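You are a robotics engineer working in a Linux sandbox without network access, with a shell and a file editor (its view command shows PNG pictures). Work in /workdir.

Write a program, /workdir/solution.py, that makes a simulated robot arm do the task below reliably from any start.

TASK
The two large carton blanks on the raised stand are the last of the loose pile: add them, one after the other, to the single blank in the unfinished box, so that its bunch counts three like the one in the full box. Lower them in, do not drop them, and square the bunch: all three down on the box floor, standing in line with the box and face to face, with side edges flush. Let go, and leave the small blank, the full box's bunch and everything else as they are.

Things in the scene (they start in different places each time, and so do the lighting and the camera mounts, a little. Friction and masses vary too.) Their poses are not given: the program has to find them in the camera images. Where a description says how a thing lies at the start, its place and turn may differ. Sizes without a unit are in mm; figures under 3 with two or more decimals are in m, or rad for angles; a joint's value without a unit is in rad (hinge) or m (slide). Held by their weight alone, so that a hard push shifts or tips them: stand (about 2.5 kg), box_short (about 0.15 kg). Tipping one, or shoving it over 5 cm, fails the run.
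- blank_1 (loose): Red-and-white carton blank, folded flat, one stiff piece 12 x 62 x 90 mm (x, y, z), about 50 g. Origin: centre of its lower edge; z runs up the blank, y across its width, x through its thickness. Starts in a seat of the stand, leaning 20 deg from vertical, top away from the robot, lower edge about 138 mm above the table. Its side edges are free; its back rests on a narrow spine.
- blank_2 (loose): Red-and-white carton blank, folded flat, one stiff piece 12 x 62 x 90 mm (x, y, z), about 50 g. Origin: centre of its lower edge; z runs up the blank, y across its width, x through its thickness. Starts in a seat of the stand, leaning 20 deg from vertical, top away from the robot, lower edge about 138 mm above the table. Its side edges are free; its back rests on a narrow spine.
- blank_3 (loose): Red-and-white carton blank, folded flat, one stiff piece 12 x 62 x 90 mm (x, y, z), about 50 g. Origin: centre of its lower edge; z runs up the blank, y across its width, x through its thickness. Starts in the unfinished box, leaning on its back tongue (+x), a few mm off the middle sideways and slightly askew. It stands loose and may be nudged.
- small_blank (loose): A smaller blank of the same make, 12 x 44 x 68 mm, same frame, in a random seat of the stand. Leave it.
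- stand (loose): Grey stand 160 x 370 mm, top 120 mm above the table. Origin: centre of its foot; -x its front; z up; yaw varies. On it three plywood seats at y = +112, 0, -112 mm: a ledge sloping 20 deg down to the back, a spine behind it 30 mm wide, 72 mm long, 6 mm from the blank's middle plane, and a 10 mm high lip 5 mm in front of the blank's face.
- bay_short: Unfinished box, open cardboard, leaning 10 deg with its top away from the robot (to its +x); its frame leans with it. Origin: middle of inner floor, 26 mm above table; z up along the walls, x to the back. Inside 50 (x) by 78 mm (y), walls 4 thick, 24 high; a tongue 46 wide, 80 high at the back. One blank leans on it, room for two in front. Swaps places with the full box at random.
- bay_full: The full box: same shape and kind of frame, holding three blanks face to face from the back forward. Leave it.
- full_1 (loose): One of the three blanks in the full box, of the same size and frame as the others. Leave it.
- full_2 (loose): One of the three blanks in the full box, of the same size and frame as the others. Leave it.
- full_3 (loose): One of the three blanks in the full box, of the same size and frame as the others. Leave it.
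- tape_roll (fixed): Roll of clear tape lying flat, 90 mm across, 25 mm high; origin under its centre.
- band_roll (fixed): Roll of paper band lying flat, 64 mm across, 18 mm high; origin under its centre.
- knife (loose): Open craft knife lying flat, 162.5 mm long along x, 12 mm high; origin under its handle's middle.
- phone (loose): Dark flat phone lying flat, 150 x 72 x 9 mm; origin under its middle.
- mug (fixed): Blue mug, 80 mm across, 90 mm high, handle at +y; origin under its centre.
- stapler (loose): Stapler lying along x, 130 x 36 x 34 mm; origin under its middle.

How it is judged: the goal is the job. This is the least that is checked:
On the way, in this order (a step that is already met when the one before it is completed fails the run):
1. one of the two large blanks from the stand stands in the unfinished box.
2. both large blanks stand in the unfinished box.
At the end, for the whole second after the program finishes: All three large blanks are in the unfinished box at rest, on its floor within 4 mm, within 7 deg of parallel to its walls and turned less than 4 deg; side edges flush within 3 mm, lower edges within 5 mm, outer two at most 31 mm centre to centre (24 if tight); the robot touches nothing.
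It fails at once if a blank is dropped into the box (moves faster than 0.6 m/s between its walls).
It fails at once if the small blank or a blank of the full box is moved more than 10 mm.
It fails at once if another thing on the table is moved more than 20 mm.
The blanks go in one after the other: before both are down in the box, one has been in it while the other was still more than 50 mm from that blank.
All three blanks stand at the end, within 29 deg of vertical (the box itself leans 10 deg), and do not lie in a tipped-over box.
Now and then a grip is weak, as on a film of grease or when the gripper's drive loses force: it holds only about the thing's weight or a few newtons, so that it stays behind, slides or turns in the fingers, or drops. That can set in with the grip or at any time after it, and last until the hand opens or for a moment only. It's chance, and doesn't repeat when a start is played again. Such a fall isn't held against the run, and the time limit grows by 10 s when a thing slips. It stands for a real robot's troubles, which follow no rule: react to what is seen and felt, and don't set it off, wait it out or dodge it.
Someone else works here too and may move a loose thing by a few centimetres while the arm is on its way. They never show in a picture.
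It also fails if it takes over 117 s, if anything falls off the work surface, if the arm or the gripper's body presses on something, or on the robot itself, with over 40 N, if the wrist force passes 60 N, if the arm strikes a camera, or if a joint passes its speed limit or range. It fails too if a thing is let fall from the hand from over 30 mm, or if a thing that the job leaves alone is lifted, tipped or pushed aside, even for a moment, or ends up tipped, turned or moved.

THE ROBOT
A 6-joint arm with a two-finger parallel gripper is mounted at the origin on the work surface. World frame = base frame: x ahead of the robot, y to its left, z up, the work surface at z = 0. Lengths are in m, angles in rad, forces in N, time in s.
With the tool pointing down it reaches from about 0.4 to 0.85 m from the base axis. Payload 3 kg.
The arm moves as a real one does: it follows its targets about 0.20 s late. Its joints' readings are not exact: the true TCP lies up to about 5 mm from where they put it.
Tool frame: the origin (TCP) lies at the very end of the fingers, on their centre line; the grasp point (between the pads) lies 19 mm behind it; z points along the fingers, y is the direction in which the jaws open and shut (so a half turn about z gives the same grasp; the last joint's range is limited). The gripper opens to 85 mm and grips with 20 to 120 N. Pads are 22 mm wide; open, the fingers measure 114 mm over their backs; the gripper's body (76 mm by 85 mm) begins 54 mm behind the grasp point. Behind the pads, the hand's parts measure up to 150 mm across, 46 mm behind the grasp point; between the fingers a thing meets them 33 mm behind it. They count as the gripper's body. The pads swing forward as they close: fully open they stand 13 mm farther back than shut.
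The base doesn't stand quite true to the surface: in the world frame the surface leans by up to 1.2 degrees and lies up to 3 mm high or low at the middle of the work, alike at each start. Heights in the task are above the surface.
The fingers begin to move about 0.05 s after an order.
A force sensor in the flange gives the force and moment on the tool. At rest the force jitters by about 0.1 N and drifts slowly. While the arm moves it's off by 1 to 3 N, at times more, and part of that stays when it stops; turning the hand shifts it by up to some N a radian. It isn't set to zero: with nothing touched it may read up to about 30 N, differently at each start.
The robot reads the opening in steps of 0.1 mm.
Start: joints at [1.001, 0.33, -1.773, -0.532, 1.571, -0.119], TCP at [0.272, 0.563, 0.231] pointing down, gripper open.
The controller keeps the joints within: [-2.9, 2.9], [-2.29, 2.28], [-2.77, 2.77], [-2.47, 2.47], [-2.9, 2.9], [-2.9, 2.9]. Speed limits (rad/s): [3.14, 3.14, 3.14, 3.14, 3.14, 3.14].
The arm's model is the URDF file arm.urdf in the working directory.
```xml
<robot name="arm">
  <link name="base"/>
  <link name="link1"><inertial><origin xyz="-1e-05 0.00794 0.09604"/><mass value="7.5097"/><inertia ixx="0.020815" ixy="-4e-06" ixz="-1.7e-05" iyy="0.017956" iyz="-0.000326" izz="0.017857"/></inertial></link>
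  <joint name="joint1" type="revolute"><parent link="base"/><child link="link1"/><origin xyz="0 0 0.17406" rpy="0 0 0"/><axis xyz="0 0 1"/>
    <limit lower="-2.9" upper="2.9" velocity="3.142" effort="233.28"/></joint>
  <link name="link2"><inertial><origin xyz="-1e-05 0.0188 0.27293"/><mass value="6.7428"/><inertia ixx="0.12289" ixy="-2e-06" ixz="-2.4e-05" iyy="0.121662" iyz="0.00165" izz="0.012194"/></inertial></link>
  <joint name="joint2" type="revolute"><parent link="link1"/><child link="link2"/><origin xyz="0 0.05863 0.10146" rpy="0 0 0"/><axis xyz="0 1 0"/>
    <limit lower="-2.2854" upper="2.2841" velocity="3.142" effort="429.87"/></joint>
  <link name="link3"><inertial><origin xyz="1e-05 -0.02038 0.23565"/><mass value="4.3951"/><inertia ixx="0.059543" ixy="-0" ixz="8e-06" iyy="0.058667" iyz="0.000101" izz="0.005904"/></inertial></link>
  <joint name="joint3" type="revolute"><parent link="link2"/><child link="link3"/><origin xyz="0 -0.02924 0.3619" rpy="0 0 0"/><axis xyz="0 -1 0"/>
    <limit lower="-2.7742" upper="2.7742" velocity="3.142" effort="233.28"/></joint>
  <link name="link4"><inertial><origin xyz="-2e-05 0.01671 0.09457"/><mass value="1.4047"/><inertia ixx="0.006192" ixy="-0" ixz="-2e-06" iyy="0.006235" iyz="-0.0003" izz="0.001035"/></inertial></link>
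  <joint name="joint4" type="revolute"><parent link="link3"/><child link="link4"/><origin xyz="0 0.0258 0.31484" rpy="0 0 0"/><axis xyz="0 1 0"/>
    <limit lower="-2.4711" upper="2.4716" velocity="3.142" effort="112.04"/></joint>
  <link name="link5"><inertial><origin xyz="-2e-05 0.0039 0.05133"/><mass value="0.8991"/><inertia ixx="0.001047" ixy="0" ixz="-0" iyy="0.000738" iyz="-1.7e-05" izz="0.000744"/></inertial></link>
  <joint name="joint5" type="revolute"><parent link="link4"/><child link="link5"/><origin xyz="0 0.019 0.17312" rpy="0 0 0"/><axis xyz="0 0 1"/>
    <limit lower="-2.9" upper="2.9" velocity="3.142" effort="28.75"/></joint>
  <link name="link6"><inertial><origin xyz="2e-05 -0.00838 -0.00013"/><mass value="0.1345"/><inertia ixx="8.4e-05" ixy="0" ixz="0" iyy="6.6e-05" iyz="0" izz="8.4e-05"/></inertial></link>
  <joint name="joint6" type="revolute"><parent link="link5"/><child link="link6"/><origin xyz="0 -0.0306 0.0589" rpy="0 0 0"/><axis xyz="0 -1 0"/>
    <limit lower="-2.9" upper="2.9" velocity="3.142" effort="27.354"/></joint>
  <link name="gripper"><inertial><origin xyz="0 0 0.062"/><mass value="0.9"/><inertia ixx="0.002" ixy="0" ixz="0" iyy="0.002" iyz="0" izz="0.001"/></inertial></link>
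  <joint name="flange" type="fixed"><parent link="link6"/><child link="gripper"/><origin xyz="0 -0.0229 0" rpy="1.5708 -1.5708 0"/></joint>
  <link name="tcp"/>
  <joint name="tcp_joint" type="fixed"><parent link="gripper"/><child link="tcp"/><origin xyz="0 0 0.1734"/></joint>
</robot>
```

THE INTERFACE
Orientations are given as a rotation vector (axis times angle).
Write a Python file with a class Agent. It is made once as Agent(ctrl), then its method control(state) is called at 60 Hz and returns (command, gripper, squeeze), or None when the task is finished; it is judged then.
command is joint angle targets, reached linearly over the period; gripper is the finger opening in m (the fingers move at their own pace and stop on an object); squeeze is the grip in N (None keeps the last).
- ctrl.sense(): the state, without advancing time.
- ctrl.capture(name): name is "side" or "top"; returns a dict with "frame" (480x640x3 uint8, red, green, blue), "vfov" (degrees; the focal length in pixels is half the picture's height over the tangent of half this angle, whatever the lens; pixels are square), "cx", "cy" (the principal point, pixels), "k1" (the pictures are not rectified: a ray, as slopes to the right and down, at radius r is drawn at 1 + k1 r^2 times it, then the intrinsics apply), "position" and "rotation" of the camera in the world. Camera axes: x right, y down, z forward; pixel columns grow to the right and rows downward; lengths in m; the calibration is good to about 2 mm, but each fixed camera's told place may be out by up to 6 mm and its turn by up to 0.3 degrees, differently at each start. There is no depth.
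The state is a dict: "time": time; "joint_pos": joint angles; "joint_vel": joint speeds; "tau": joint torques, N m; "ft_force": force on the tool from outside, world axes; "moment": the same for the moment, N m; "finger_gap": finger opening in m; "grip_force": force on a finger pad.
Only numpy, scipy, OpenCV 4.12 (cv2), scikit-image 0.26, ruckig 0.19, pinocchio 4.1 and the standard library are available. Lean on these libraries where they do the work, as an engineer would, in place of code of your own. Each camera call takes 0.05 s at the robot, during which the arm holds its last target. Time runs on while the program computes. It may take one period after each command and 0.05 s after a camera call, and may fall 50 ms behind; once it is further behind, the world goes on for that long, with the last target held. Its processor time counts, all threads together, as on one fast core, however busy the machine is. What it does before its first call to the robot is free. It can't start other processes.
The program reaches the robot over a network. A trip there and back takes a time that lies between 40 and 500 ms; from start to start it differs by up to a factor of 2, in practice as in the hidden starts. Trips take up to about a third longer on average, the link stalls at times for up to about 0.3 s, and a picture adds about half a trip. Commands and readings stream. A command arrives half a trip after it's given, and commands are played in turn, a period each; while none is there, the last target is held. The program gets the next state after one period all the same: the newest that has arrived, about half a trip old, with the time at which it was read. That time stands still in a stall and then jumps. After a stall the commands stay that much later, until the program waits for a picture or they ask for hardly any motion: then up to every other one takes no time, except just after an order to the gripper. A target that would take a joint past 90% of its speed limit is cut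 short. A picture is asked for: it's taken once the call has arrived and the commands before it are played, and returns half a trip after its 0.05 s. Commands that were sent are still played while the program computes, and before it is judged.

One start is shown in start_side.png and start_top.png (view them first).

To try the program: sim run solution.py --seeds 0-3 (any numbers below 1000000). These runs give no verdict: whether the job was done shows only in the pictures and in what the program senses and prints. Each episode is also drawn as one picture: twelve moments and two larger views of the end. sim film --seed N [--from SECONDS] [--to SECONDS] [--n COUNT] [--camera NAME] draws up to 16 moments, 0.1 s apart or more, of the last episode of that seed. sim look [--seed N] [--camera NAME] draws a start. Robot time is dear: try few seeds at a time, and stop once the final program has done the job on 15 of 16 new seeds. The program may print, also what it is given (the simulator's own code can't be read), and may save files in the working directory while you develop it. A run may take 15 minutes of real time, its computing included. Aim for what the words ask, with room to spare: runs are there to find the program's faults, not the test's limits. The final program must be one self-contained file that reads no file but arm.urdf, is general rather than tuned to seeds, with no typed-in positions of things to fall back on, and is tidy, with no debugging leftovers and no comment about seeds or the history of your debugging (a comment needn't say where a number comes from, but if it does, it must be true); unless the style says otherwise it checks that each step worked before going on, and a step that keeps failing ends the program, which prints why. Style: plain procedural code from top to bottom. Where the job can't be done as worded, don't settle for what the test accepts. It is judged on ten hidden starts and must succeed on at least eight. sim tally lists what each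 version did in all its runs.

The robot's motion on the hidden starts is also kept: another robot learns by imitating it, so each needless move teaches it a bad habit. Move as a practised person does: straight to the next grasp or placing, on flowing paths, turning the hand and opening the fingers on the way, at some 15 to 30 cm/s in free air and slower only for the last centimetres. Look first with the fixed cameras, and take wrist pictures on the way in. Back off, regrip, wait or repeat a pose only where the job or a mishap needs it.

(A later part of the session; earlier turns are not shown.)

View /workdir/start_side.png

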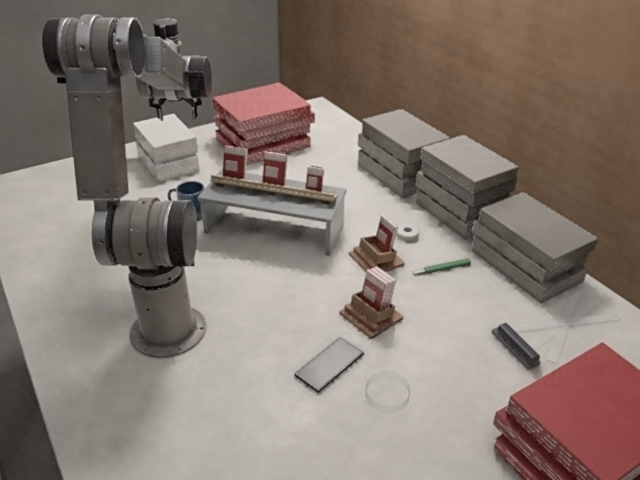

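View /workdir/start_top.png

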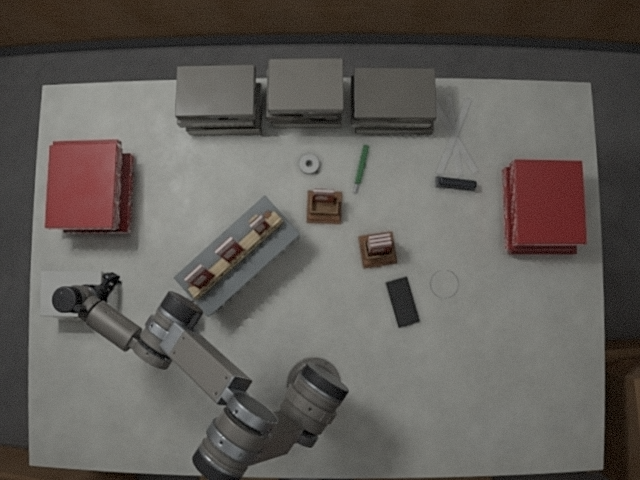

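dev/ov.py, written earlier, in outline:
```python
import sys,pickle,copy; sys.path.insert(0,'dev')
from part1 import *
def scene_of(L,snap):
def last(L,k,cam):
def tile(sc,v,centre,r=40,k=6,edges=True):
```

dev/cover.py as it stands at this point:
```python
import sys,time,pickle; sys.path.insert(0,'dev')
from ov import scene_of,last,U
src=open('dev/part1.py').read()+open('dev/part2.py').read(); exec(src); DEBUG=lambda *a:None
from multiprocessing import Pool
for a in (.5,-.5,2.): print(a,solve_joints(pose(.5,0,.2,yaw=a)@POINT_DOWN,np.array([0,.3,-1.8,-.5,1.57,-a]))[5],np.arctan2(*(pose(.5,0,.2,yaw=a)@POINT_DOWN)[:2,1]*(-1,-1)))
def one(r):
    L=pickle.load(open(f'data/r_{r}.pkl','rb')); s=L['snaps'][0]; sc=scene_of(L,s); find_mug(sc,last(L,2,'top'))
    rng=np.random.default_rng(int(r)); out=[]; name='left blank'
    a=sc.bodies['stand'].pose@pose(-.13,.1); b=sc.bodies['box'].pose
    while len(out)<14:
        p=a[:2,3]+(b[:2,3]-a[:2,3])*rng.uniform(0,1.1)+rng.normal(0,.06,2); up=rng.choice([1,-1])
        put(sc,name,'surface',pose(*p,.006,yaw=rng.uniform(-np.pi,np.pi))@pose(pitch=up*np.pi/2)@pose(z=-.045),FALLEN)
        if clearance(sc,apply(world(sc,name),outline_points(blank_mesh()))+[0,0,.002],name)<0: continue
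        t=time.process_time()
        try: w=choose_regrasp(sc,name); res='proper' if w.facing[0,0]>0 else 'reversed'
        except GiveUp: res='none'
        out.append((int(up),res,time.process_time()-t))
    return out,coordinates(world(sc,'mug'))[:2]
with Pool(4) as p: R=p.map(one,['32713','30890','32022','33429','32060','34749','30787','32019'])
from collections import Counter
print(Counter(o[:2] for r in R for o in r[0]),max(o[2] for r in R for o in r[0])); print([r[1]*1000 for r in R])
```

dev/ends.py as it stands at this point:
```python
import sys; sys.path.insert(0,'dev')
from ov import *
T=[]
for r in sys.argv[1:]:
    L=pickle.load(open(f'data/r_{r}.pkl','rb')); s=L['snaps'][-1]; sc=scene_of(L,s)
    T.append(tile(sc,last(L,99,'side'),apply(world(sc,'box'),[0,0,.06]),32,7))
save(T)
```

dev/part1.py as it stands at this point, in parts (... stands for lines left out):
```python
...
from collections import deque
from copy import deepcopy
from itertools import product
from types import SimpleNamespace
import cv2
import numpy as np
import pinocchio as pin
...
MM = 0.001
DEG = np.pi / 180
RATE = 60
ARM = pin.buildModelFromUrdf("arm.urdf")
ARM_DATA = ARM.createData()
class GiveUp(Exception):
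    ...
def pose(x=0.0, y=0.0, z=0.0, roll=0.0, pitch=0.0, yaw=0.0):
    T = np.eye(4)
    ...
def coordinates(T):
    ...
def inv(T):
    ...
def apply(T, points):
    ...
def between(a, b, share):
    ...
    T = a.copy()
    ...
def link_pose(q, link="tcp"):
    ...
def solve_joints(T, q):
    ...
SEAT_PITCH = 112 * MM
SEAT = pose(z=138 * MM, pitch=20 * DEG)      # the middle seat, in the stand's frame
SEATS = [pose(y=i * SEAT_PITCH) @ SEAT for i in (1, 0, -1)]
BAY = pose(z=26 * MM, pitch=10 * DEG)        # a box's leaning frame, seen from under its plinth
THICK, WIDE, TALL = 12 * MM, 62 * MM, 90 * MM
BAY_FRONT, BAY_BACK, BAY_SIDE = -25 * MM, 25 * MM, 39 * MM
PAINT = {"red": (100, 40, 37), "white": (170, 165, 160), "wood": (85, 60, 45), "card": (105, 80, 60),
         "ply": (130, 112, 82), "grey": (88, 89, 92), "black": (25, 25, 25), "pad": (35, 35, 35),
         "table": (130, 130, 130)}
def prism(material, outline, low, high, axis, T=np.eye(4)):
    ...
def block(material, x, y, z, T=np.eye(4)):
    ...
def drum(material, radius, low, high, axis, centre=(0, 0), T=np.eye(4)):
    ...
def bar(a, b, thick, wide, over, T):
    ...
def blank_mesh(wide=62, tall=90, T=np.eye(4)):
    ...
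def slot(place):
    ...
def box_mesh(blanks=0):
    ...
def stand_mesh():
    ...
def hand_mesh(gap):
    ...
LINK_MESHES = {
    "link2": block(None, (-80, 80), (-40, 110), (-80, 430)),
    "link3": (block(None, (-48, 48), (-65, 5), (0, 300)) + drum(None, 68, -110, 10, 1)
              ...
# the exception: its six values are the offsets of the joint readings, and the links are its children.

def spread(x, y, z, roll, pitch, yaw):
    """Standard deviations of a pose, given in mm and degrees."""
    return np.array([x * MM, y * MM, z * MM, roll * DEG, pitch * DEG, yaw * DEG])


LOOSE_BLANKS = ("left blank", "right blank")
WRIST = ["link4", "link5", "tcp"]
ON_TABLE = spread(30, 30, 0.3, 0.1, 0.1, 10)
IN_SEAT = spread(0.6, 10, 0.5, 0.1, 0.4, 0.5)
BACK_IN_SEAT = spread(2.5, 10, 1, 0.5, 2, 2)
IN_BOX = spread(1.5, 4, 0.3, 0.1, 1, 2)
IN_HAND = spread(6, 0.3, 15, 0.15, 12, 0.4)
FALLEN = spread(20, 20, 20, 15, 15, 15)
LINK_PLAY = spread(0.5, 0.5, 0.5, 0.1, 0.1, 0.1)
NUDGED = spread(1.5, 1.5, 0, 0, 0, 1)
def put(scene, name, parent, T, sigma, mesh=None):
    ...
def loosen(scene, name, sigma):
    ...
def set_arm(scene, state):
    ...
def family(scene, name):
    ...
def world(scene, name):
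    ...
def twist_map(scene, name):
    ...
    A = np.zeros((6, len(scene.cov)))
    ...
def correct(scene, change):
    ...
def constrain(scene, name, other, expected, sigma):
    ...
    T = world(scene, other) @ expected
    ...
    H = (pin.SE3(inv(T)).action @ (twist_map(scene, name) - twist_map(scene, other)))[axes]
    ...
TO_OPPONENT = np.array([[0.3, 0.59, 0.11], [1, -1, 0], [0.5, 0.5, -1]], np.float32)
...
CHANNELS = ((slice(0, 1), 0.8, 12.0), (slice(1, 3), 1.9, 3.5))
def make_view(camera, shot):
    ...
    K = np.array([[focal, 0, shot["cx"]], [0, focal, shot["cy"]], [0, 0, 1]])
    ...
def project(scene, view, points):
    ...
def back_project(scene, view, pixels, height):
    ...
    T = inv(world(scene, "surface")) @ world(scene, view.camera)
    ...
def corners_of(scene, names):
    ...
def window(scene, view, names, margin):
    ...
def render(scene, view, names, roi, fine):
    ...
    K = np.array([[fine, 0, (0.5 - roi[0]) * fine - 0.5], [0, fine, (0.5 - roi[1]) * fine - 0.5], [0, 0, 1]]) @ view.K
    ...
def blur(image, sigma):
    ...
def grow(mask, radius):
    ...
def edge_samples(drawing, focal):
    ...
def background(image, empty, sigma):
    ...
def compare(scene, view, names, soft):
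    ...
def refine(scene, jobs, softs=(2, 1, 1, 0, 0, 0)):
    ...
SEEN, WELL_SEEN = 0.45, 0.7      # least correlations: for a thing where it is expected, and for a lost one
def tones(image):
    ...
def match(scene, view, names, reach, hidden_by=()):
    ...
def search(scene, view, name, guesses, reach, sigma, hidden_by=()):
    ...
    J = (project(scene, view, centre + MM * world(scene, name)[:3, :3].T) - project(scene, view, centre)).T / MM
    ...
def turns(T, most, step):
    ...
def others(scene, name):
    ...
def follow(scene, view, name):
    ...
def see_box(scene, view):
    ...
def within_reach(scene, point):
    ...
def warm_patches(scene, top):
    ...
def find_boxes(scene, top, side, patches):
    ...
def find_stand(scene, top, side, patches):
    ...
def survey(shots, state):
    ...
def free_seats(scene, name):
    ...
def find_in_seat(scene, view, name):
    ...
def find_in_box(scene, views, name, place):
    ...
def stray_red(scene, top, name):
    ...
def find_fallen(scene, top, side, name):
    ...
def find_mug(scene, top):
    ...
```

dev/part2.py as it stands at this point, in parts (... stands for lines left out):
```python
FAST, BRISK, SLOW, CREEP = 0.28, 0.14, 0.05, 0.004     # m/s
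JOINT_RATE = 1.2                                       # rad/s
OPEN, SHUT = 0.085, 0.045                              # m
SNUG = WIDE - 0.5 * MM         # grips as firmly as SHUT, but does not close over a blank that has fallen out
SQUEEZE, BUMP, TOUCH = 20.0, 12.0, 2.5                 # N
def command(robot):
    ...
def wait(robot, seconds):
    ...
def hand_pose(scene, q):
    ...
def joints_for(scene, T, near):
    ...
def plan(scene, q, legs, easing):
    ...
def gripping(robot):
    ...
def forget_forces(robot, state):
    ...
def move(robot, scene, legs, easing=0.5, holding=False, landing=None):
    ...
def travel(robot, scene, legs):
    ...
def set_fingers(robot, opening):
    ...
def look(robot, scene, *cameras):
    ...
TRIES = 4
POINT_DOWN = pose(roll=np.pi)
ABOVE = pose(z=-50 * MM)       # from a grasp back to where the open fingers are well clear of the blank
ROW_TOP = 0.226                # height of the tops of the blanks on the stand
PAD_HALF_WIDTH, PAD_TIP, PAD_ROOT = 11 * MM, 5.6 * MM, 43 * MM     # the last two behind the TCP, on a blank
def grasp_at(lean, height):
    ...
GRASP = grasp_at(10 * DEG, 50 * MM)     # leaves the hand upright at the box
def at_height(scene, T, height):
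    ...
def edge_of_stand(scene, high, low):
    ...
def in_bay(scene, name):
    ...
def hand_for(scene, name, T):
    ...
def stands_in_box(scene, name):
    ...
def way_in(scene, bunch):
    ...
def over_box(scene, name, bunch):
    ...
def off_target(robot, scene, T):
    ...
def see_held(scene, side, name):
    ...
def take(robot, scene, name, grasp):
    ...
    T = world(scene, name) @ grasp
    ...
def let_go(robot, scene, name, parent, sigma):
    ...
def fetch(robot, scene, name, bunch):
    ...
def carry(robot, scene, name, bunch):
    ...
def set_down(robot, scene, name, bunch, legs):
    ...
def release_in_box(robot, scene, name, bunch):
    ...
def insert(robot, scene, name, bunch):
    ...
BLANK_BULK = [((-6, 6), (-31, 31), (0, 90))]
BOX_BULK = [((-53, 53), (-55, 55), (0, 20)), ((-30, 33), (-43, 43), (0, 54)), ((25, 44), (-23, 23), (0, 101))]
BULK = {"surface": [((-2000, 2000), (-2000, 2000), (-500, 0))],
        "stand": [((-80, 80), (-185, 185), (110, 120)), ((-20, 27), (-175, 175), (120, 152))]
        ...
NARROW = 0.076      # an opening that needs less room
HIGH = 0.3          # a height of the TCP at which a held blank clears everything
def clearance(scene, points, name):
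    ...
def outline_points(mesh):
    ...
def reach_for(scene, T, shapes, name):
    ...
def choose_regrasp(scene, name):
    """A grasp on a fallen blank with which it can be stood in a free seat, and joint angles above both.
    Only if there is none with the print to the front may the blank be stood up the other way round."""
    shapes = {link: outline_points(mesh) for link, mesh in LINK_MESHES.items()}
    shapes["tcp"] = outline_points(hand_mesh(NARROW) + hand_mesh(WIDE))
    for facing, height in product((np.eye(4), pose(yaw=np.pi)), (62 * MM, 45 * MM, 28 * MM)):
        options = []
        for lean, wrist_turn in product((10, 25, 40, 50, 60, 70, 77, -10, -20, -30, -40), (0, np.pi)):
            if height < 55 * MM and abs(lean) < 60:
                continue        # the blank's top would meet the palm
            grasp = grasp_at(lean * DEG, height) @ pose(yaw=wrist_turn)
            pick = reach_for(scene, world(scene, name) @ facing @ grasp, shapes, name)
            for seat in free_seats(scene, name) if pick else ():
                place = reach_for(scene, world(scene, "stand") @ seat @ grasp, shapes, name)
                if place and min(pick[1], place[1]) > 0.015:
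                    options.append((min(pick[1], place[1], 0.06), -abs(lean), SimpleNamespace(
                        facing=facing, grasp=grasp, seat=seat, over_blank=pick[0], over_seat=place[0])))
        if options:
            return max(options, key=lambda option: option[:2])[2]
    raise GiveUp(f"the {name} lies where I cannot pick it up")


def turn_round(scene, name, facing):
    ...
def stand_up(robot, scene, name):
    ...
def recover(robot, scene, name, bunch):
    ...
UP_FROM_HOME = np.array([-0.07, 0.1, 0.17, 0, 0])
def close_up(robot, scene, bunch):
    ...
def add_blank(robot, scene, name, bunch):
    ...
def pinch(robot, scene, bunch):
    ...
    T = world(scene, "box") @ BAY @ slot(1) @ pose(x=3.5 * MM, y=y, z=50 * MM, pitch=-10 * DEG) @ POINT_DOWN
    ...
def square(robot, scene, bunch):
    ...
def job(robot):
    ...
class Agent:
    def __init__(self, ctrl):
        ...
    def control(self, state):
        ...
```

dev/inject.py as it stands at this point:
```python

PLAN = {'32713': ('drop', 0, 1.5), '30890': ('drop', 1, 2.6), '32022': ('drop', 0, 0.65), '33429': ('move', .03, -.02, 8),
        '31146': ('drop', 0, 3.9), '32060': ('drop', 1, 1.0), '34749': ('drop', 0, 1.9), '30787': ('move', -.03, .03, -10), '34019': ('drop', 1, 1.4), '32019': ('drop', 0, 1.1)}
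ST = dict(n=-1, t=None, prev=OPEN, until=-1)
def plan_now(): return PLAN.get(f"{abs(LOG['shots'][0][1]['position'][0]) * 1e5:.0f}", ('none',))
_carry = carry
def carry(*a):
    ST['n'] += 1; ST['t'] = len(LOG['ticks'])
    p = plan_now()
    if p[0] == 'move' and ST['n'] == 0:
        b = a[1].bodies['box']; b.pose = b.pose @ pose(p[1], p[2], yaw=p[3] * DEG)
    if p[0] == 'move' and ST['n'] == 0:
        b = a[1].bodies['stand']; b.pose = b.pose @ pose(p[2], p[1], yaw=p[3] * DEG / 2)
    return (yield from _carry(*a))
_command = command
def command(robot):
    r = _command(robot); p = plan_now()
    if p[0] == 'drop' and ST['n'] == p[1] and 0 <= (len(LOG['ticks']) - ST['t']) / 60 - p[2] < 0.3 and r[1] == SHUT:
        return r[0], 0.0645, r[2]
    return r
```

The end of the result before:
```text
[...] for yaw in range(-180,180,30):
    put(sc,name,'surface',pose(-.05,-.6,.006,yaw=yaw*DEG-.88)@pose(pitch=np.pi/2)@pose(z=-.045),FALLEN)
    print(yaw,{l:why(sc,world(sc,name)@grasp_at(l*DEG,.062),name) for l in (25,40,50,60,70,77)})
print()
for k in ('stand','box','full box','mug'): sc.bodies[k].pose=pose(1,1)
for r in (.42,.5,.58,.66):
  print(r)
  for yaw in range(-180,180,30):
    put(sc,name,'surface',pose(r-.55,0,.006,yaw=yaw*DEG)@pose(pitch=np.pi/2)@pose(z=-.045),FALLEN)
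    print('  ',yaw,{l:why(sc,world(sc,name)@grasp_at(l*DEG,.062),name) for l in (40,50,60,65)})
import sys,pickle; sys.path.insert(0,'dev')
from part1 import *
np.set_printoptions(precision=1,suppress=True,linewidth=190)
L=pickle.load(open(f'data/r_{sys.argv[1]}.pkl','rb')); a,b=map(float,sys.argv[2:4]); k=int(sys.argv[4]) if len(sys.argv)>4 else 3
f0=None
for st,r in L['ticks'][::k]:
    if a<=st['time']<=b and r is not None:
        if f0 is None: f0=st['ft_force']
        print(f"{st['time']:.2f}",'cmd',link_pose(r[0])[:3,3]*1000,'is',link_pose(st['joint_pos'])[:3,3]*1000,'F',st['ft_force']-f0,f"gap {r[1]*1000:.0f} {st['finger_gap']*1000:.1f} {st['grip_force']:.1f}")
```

```bash
cd /workdir; sed -i 's/product((10, 25, 40, 50, 60, 70, 77, -10, -20, -30, -40), (0, np.pi))/product((10, 25, 40, 50, 55, 60, 65, -10, -20, -30, -40), (0, np.pi))/' dev/part2.py
cat > dev/cover2.py <<'E'
import sys,time,pickle; sys.path.insert(0,'dev')
from ov import scene_of,last,U
src=open('dev/part1.py').read()+open('dev/part2.py').read(); exec(src); DEBUG=lambda *a:None
from multiprocessing import Pool
shapes = {link: outline_points(mesh) for link, mesh in LINK_MESHES.items()}
shapes["tcp"] = outline_points(hand_mesh(NARROW) + hand_mesh(WIDE))
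def who(sc,pts,name):
    best=(9,None)
    for other, blocks in BULK.items():
        if other != name:
            local = apply(inv(world(sc, other)), pts)[:, None]
            low, high = np.moveaxis(np.array(blocks) * MM, 2, 0)
            best=min(best,(np.maximum(low - local, local - high).max(axis=2).min(),other))
    return best
def why(sc,T,name):
    c=min(who(sc, apply(P, shapes["tcp"]), name) for P in (T, T @ ABOVE, pose(z=0.06) @ T))
    if c[0]<0: return f'{c[1][:4]}{c[0]*1000:.0f}'
    rs=[reach_for(sc,T@pose(yaw=w),shapes,name) for w in (0,np.pi)]; rs=[r[1] for r in rs if r]
    return 'ik' if not rs else f'{max(rs)*1000:.0f}'
def one(r):
    L=pickle.load(open(f'data/r_{r}.pkl','rb')); s=L['snaps'][0]; sc=scene_of(L,s); find_mug(sc,last(L,2,'top'))
    rng=np.random.default_rng(int(r)); out=[]; name='left blank'
    a=sc.bodies['stand'].pose@pose(-.13,.1); b=sc.bodies['box'].pose
    txt=f"{r} stand {coordinates(world(sc,'stand'))[[0,1,5]].round(2)} box {coordinates(world(sc,'box'))[[0,1,5]].round(2)} full {coordinates(world(sc,'full box'))[[0,1,5]].round(2)}\n"
    for seat in free_seats(sc,name): txt+=f"  seat {[why(sc,world(sc,'stand')@seat@grasp_at(l*DEG,.062),name) for l in (40,50,55,60,65,-30,-40)]}\n"
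    while len(out)<8:
        p=a[:2,3]+(b[:2,3]-a[:2,3])*rng.uniform(0,1.1)+rng.normal(0,.06,2); up=rng.choice([1,-1]); yaw=rng.uniform(-np.pi,np.pi)
        put(sc,name,'surface',pose(*p,.006,yaw=yaw)@pose(pitch=np.pi/2)@pose(z=-.045),FALLEN)
        if clearance(sc,apply(world(sc,name),outline_points(blank_mesh()))+[0,0,.002],name)<0: continue
        out.append(1)
        txt+=f"  {p[0]+.55:.2f} {p[1]:.2f} {np.degrees(yaw):.0f} {[why(sc,world(sc,name)@grasp_at(l*DEG,.062),name) for l in (40,50,55,60,65,90)]} {[why(sc,world(sc,name)@grasp_at(l*DEG,.035),name) for l in (60,65,90)]}\n"
    return txt
with Pool(4) as p: print(''.join(p.map(one,['32713','30890','32022','33429','32060','34749'])))
E
OPENBLAS_NUM_THREADS=1 python dev/cover2.py
```

View /workdir/start_top.png

```text
32713 stand [0.6 0.4 0.7] box [ 0.5 -0.  -0.3] full [ 0.5 -0.2  0.1]
  seat ['107', '108', '108', '79', '50', 'ik', 'ik']
  0.41 0.31 -96 ['39', 'mug-1', 'mug-3', 'mug-3', 'mug-3', 'mug-19'] ['mug-17', 'mug-19', 'mug-19']
  0.41 0.14 26 ['stan-4', '19', '31', '42', '54', '119'] ['65', '76', '119']
  0.47 0.11 139 ['ik', 'ik', 'ik', '79', '93', '102'] ['74', '93', '78']
  0.47 0.22 -25 ['stan-5', 'stan-5', 'stan-5', 'stan-4', 'stan-1', '52'] ['stan-3', 'stan-1', '54']
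  0.48 0.10 87 ['8', '27', '34', '45', '54', '77'] ['59', '70', '72']
  0.42 0.35 170 ['mug-40', 'mug-31', 'mug-27', 'mug-22', 'mug-18', 'stan-4'] ['mug-5', 'stan-5', 'stan-5']
  0.37 0.24 89 ['mug-35', 'mug-26', 'mug-24', 'mug-18', 'mug-12', '82'] ['mug-1', '57', '82']
  0.34 0.20 163 ['ik', 'ik', 'ik', 'ik', 'ik', '82'] ['ik', 'ik', '82']
30890 stand [0.5 0.2 0.3] box [ 0.6 -0.1 -0.1] full [ 0.5 -0.3  0.1]
  seat ['107', '108', '110', '82', 'ik', '109', 'ik']
  0.42 0.04 88 ['stan-16', 'stan-15', 'stan-15', 'stan-15', 'stan-13', 'stan-5'] ['stan-9', 'stan-5', 'stan-5']
  0.67 -0.02 -10 ['ik', 'ik', 'ik', 'ik', '55', '25'] ['63', '47', '26']
  0.46 0.15 -126 ['stan-5', 'stan-5', 'stan-5', 'stan-5', 'stan-5', 'stan-16'] ['stan-15', 'stan-16', 'stan-16']
  0.37 0.15 -10 ['stan-16', 'stan-16', 'stan-16', 'stan-16', 'stan-13', 'stan-5'] ['stan-8', 'stan-5', '52']
  0.53 0.08 20 ['stan-4', 'stan-6', 'stan-6', 'stan-6', 'stan-6', 'stan-13'] ['stan-6', 'stan-10', 'stan-15']
  0.30 0.20 167 ['mug-20', 'mug-21', 'mug-20', 'mug-19', 'mug-18', 'mug-12'] ['mug-13', 'mug-12', 'mug-3']
  0.46 0.10 -166 ['ik', 'ik', 'ik', 'stan-3', 'stan-5', 'stan-5'] ['stan-5', 'stan-5', 'stan-11']
  0.34 0.21 -160 ['ik', 'ik', 'mug-0', 'mug-2', 'mug-4', 'mug-11'] ['mug-11', 'mug-11', 'mug-8']
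32022 stand [0.6 0.3 0.3] box [ 0.4 -0.3 -0.1] full [ 0.6 -0.1 -0.5]
  seat ['109', '110', '107', '91', '86', 'ik', 'ik']
  0.41 -0.10 -17 ['full-10', '20', '24', '29', '34', '78'] ['36', '42', '104']
  0.52 -0.26 -145 ['box-9', 'box-9', 'box-9', 'back-6', 'back-5', '66'] ['back-3', '36', '69']
  0.43 -0.00 142 ['ik', 'ik', 'ik', 'ik', 'ik', '110'] ['ik', 'ik', '95']
  0.32 0.04 177 ['ik', 'ik', 'ik', 'ik', 'ik', 'ik'] ['ik', 'ik', 'ik']
  0.39 0.21 -112 ['ik', 'ik', 'ik', 'ik', 'ik', '82'] ['ik', 'ik', '75']
  0.29 -0.16 138 ['ik', 'ik', 'ik', 'ik', 'ik', 'ik'] ['ik', 'ik', 'ik']
  0.33 -0.09 129 ['ik', 'ik', 'ik', 'ik', 'ik', 'ik'] ['ik', 'ik', 'ik']
  0.37 0.07 142 ['ik', 'ik', 'ik', 'ik', 'ik', 'ik'] ['ik', 'ik', '136']
33429 stand [0.6 0.1 0.1] box [ 0.4 -0.1 -0.3] full [ 0.6 -0.3  0.1]
  seat ['108', '109', '113', '110', '105', 'ik', 'ik']
  0.40 0.13 5 ['stan-14', 'stan-13', 'stan-11', 'stan-4', 'stan-4', '53'] ['stan-1', '28', '64']
  0.46 0.15 -39 ['stan-16', 'stan-16', 'stan-16', 'stan-16', 'stan-15', 'stan-5'] ['stan-15', 'stan-10', 'stan-5']
  0.39 0.13 153 ['mug-3', 'ik', 'ik', 'ik', 'ik', '81'] ['ik', 'ik', '58']
  0.51 0.21 124 ['stan-6', 'stan-6', 'stan-6', 'stan-6', 'stan-9', 'stan-15'] ['stan-14', 'stan-15', 'stan-16']
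  0.45 0.06 67 ['stan-15', 'stan-14', 'stan-14', 'stan-12', 'stan-7', 'stan-5'] ['stan-5', 'stan-5', 'stan-5']
  0.52 0.10 -121 ['stan-5', 'stan-5', 'stan-5', 'stan-5', 'stan-5', 'stan-15'] ['stan-13', 'stan-15', 'stan-16']
  0.42 0.12 -24 ['stan-15', 'stan-14', 'stan-11', 'stan-5', 'stan-5', '53'] ['stan-4', 'stan-4', '53']
  0.39 0.05 -13 ['stan-15', 'stan-9', 'stan-5', 'stan-4', 'stan-3', '53'] ['19', '27', '79']
32060 stand [0.5 0.3 0.8] box [ 0.6 -0.3 -0.3] full [ 0.5 -0.   0.1]
  seat ['108', '109', '113', '85', '57', 'ik', 'ik']
  0.45 0.13 -136 ['ik', 'ik', 'ik', 'ik', 'ik', '68'] ['ik', 'ik', '53']
  0.43 0.29 113 ['mug-22', 'mug-20', 'mug-19', 'mug-16', 'stan-15', 'stan-16'] ['stan-16', 'stan-16', 'stan-15']
  0.38 -0.11 159 ['ik', 'ik', 'ik', 'ik', 'ik', 'ik'] ['ik', 'ik', '99']
  0.53 -0.12 -36 ['22', '34', '43', '48', '59', '56'] ['67', '75', 'full-0']
  0.42 0.09 -61 ['full-22', 'full-7', '14', '23', '31', '56'] ['25', '33', '64']
  0.51 -0.29 55 ['box-16', 'box-12', 'box-10', 'box-7', 'box-5', 'box-5'] ['box-4', 'box-3', '96']
  0.33 0.19 139 ['mug-43', 'mug-37', 'mug-34', 'mug-31', 'mug-28', 'mug-8'] ['mug-16', 'mug-13', '83']
  0.56 -0.41 3 ['box-9', 'box-7', 'box-6', 'box-4', 'box-3', '59'] ['39', '44', '69']
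34749 stand [0.6 0.2 0.3] box [ 0.6 -0.4  0. ] full [ 0.6 -0.2  0.1]
  seat ['109', '108', '107', '78', '50', 'ik', 'ik']
  0.43 0.16 28 ['stan-16', 'stan-15', 'stan-16', 'stan-10', 'stan-5', '52'] ['stan-4', 'stan-3', '52']
  0.44 -0.20 148 ['ik', 'ik', 'ik', 'ik', 'ik', '96'] ['ik', 'ik', '75']
  0.53 -0.05 -24 ['full-15', 'full-14', 'full-15', 'full-10', 'full-6', '52'] ['27', '34', 'stan-1']
  0.48 0.30 -155 ['ik', 'ik', 'stan-0', 'stan-4', 'stan-5', 'stan-5'] ['stan-5', 'stan-5', 'stan-12']
  0.42 -0.08 168 ['ik', 'ik', 'ik', 'ik', 'ik', '109'] ['ik', 'ik', '83']
  0.44 0.12 -46 ['stan-5', 'stan-5', 'stan-5', 'stan-5', 'stan-4', 'stan-4'] ['stan-4', 'stan-2', '52']
  0.36 -0.15 91 ['ik', 'ik', 'ik', 'ik', 'ik', '141'] ['ik', 'ik', '143']
  0.46 -0.21 131 ['ik', 'ik', 'ik', 'ik', 'ik', '79'] ['ik', '61', '63']
```

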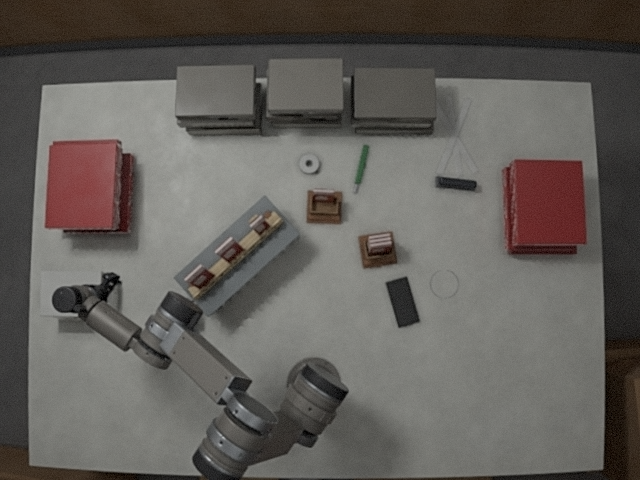

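```bash
cd /workdir; sed -i 's/r\[1\] == SHUT/r[1] in (SHUT, SNUG)/' dev/inject.py
cat dev/part1.py dev/part2.py dev/shim.py > try.py; sim run try.py --seeds 10-13
```

```text
seed 10: ran (46.03 s, 4.8 s of it while the program computed)
  peaks (forces smoothed over 0.04 s; joint_speed as a share of its limit): {'wrist_N': 19.18, 'joint_speed': 0.21}
  printed:
    5.2 fetch 0.97 [ 2.1  0.8 46.4 -0.2  0.4  0.2] stand [ 49.8 280.5  17.5] box [ -60.3 -250.1    7. ]
    11.8 held 0.96 slip [-0.1  0.1 -0.   0.  -1.2 -0.5] bay [ -3.8   2.1 111.4  -0.1  -0.9  -0.7]
    16.1 lowered touch [ 7.9  1.2  0.1 -0.  -0.   0. ] hand [ 1.1  0.1  0.   0.1 -1.  -0.5] box [ -60.5 -250.3    6.8]
    19.7 fetch 0.97 [-0.2 -1.6 48.7 -0.1 -0.1  0.3] stand [ 49.4 281.1  17.5] box [ -60.2 -250.1    6.8]
    25.3 held 0.95 slip [ 1.7  0.1 -0.5  0.1 -0.9 -0.6] bay [-16.1   3.6 110.5   0.1  -0.7  -1.2]
    29.6 lowered touch [-3.8  0.4  0.4 -0.  -0.   0. ] hand [-0.7  0.  -0.7  0.1 -0.7 -0.6] box [ -59.7 -250.4    7.2]
    33.4 end back blank [19.3  2.6  0.   0.   0.   0.9]
    33.4 end left blank [ 6.3  5.4 -0.   0.   0.6  0.2]
    33.4 end right blank [-3.7  0.6  0.  -0.  -0.7 -0.5]
    box [ -58.  -250.9   -0.3   -0.1   -0.1    7.9]
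    Bunch: 61.8 mm wide between the pads; in the picture 23.6 mm from the first blank to the last, edges within 4.8 mm, lean 0.7 and turn 0.9 deg.
    43.9 end back blank [19.6  4.1  0.   0.  -0.1  0.5]
    43.9 end left blank [ 6.3  4.5 -0.   0.   0.9 -0.1]
    43.9 end right blank [-4.   2.7  0.  -0.  -0.2 -0.5]
    box [ -56.3 -250.9   -0.3   -0.1   -0.1    8.5]
    Bunch: 61.8 mm wide between the pads; in the picture 23.7 mm from the first blank to the last, edges within 1.7 mm, lean 0.9 and turn 0.5 deg.
    Done.
    weak ticks 4 of 1107
    data/r_34673.pkl
seed 11: ran (31.93 s, 4.56 s of it while the program computed)
  peaks (forces smoothed over 0.04 s; joint_speed as a share of its limit): {'wrist_N': 19.42, 'joint_speed': 0.37}
  printed:
    5.1 fetch 0.97 [ 0.5 -0.2 52.1  0.1 -0.   0.2] stand [ -5.  118.7  19.3] box [-137.2  -96.4  -15. ]
    10.9 held 0.91 slip [-1.1  0.  -0.1 -0.  -0.   0.1] bay [ -4.8  -0.6 111.5  -0.1  -0.1  -0.1]
    14.7 lowered touch [ 7.9  0.6  0.7 -0.  -0.   0. ] hand [ 1.1  0.   0.1  0.  -0.1  0.1] box [-137.3  -94.8  -14.9]
    17.5 fetch 0.97 [ 0.8  0.3 48.5 -0.4  0.1 -0.2] stand [ -4.4 119.9  19.3] box [-137.   -95.1  -14.9]
    22.4 held 0.91 slip [-0.9 -0.  -1.3 -0.  -0.1  0. ] bay [-17.9   0.4 110.3  -0.3  -0.2   0. ]
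    26.5 lowered touch [-4.   0.1 -0.3 -0.  -0.  -0. ] hand [ 1.2 -0.  -0.9 -0.  -0.1  0. ] box [-136.2  -95.   -14.8]
    30.0 end back blank [18.3  1.5 -0.   0.   0.5 -0.3]
    30.0 end left blank [ 7.1  2.9  0.   0.   0.1 -0.3]
    30.0 end right blank [-3.8  2.2  0.   0.  -0.6 -0.5]
    box [-135.6  -94.6    0.3    0.     0.   -14.3]
    Bunch: 61.8 mm wide between the pads; in the picture 23.0 mm from the first blank to the last, edges within 1.4 mm, lean 0.6 and turn 0.5 deg.
    Done.
    weak ticks 2 of 770
    data/r_31683.pkl
seed 12: ran (39.39 s, 4.84 s of it while the program computed)
  peaks (forces smoothed over 0.04 s; joint_speed as a share of its limit): {'wrist_N': 18.46, 'joint_speed': 0.22}
  printed:
    5.2 fetch 0.92 [ 0.8 -1.1 49.9  0.1 -0.1  0.3] stand [ 69.1 219.3  23.4] box [  51.7 -193.1    1.9]
    11.9 held 0.95 slip [ 0.4  0.1 -0.8  0.1 -1.  -0.6] bay [ -5.1   4.1 111.3   0.1  -1.   -0.6]
    13.1 lowered slip [ -5.3   3.8 111.    0.1  -0.9  -0.6] hand [ 0.7  0.1 -0.7  0.1 -0.9 -0.6] box [  51.  -192.5    1.9]
    13.4 held 0.96 slip [ 1.5  0.1 -6.5  0.  -0.4 -0.9] bay [ -6.3   3.2 100.2   0.3  -1.   -1.5]
    The left blank has slipped in the fingers.
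    19.0 lowered arrived [ 7.8  3.  -6.  -0.  -0.  -0. ] hand [ 0.8  0.2 -7.4  0.2 -1.3 -1.4] box [  51.7 -193.4    1.9]
    19.3 held 0.92 slip [ 2.5  0.   0.3  0.  -1.3 -0.4] bay [ 9.9  4.4 -1.9  0.2 -1.2 -2.2]
    23.3 fetch 0.97 [ 0.7 -1.2 49.  -0.2 -0.   0.3] stand [ 67.9 218.7  23.4] box [  53.5 -193.3    3.6]
    28.5 held 0.96 slip [ 2.4  0.1 -0.8  0.1 -0.7 -0.7] bay [-14.3   4.4 111.4  -0.1  -0.6  -0.8]
    33.0 lowered touch [-4.   2.6  0.6 -0.  -0.   0. ] hand [-1.5 -0.  -1.   0.1 -0.5 -0.8] box [  53.7 -193.2    3.6]
    37.1 end back blank [18.6  1.9 -0.   0.   0.  -1.3]
    37.1 end left blank [ 5.5  2.6 -0.1  0.   0.9 -0.7]
    37.1 end right blank [-4.1  1.5  0.  -0.  -1.2 -0.3]
    box [  55.  -193.4    0.     0.    -0.1    4. ]
    Bunch: 61.8 mm wide between the pads; in the picture 23.7 mm from the first blank to the last, edges within 1.1 mm, lean 1.2 and turn 1.3 deg.
    Done.
    weak ticks 7 of 989
    data/r_32821.pkl
seed 13: ran (42.48 s, 4.67 s of it while the program computed)
  peaks (forces smoothed over 0.04 s; joint_speed as a share of its limit): {'wrist_N': 12.94, 'joint_speed': 0.22}
  printed:
    4.8 fetch 0.94 [ 1.8  1.2 47.  -0.2  0.4 -0.6] stand [-46.2 162.8   1.5] box [  88.4 -190.6    5.2]
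    11.1 held 0.97 slip [-1.3  0.1 -1.1  0.1 -0.8 -0.5] bay [ -6.3   3.5 110.5  -0.1  -0.9  -0.6]
    14.8 lowered touch [ 7.9  2.7  1.3 -0.  -0.  -0. ] hand [ 2.1  0.1 -0.8  0.  -0.7 -0.6] box [  88.  -189.8    5.2]
    18.0 fetch 0.98 [ 1.   0.  50.3 -0.3  0.2  0.7] stand [-46.6 164.1   1.6] box [  87.7 -189.7    5.2]
    23.4 held 0.97 slip [-1.3  0.   1.5  0.1 -0.7  0.1] bay [-20.5   4.8 112.9   0.   -0.7  -1.5]
    26.8 lowered touch [-4.1  2.   4.3 -0.  -0.   0. ] hand [ 1.3  0.1  1.5 -0.1 -0.6  0.1] box [  89.8 -189.8    6.5]
    30.4 end back blank [18.   6.5 -0.1 -0.   0.3  3. ]
    30.4 end left blank [ 6.1  4.6 -0.1  0.   0.4  0.5]
    30.4 end right blank [-4.   2.2  0.  -0.  -0.7 -1.3]
    box [  92.6 -189.5   -0.4    0.    -0.1    8.3]
    Bunch: 61.8 mm wide between the pads; in the picture 22.9 mm from the first blank to the last, edges within 4.2 mm, lean 0.7 and turn 3.0 deg.
    40.5 end back blank [17.8  7.2 -0.1  0.   0.4  2.8]
    40.5 end left blank [ 8.8  4.5  0.1 -0.1 -1.4  0.6]
    40.5 end right blank [-5.2  3.7 -0.1  0.   0.4 -1.1]
    box [  95.5 -188.5   -0.4    0.    -0.1    9.7]
    Bunch: 61.8 mm wide between the pads; in the picture 23.0 mm from the first blank to the last, edges within 3.5 mm, lean 1.4 and turn 2.8 deg.
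    Done.
    weak ticks 3 of 965
    data/r_34489.pkl
seed 10 drawn, picture: /workdir/pics/film_35_10.png
seed 11 drawn, picture: /workdir/pics/film_35_11.png
seed 12 drawn, picture: /workdir/pics/film_35_12.png
seed 13 drawn, picture: /workdir/pics/film_35_13.png
4 run
```

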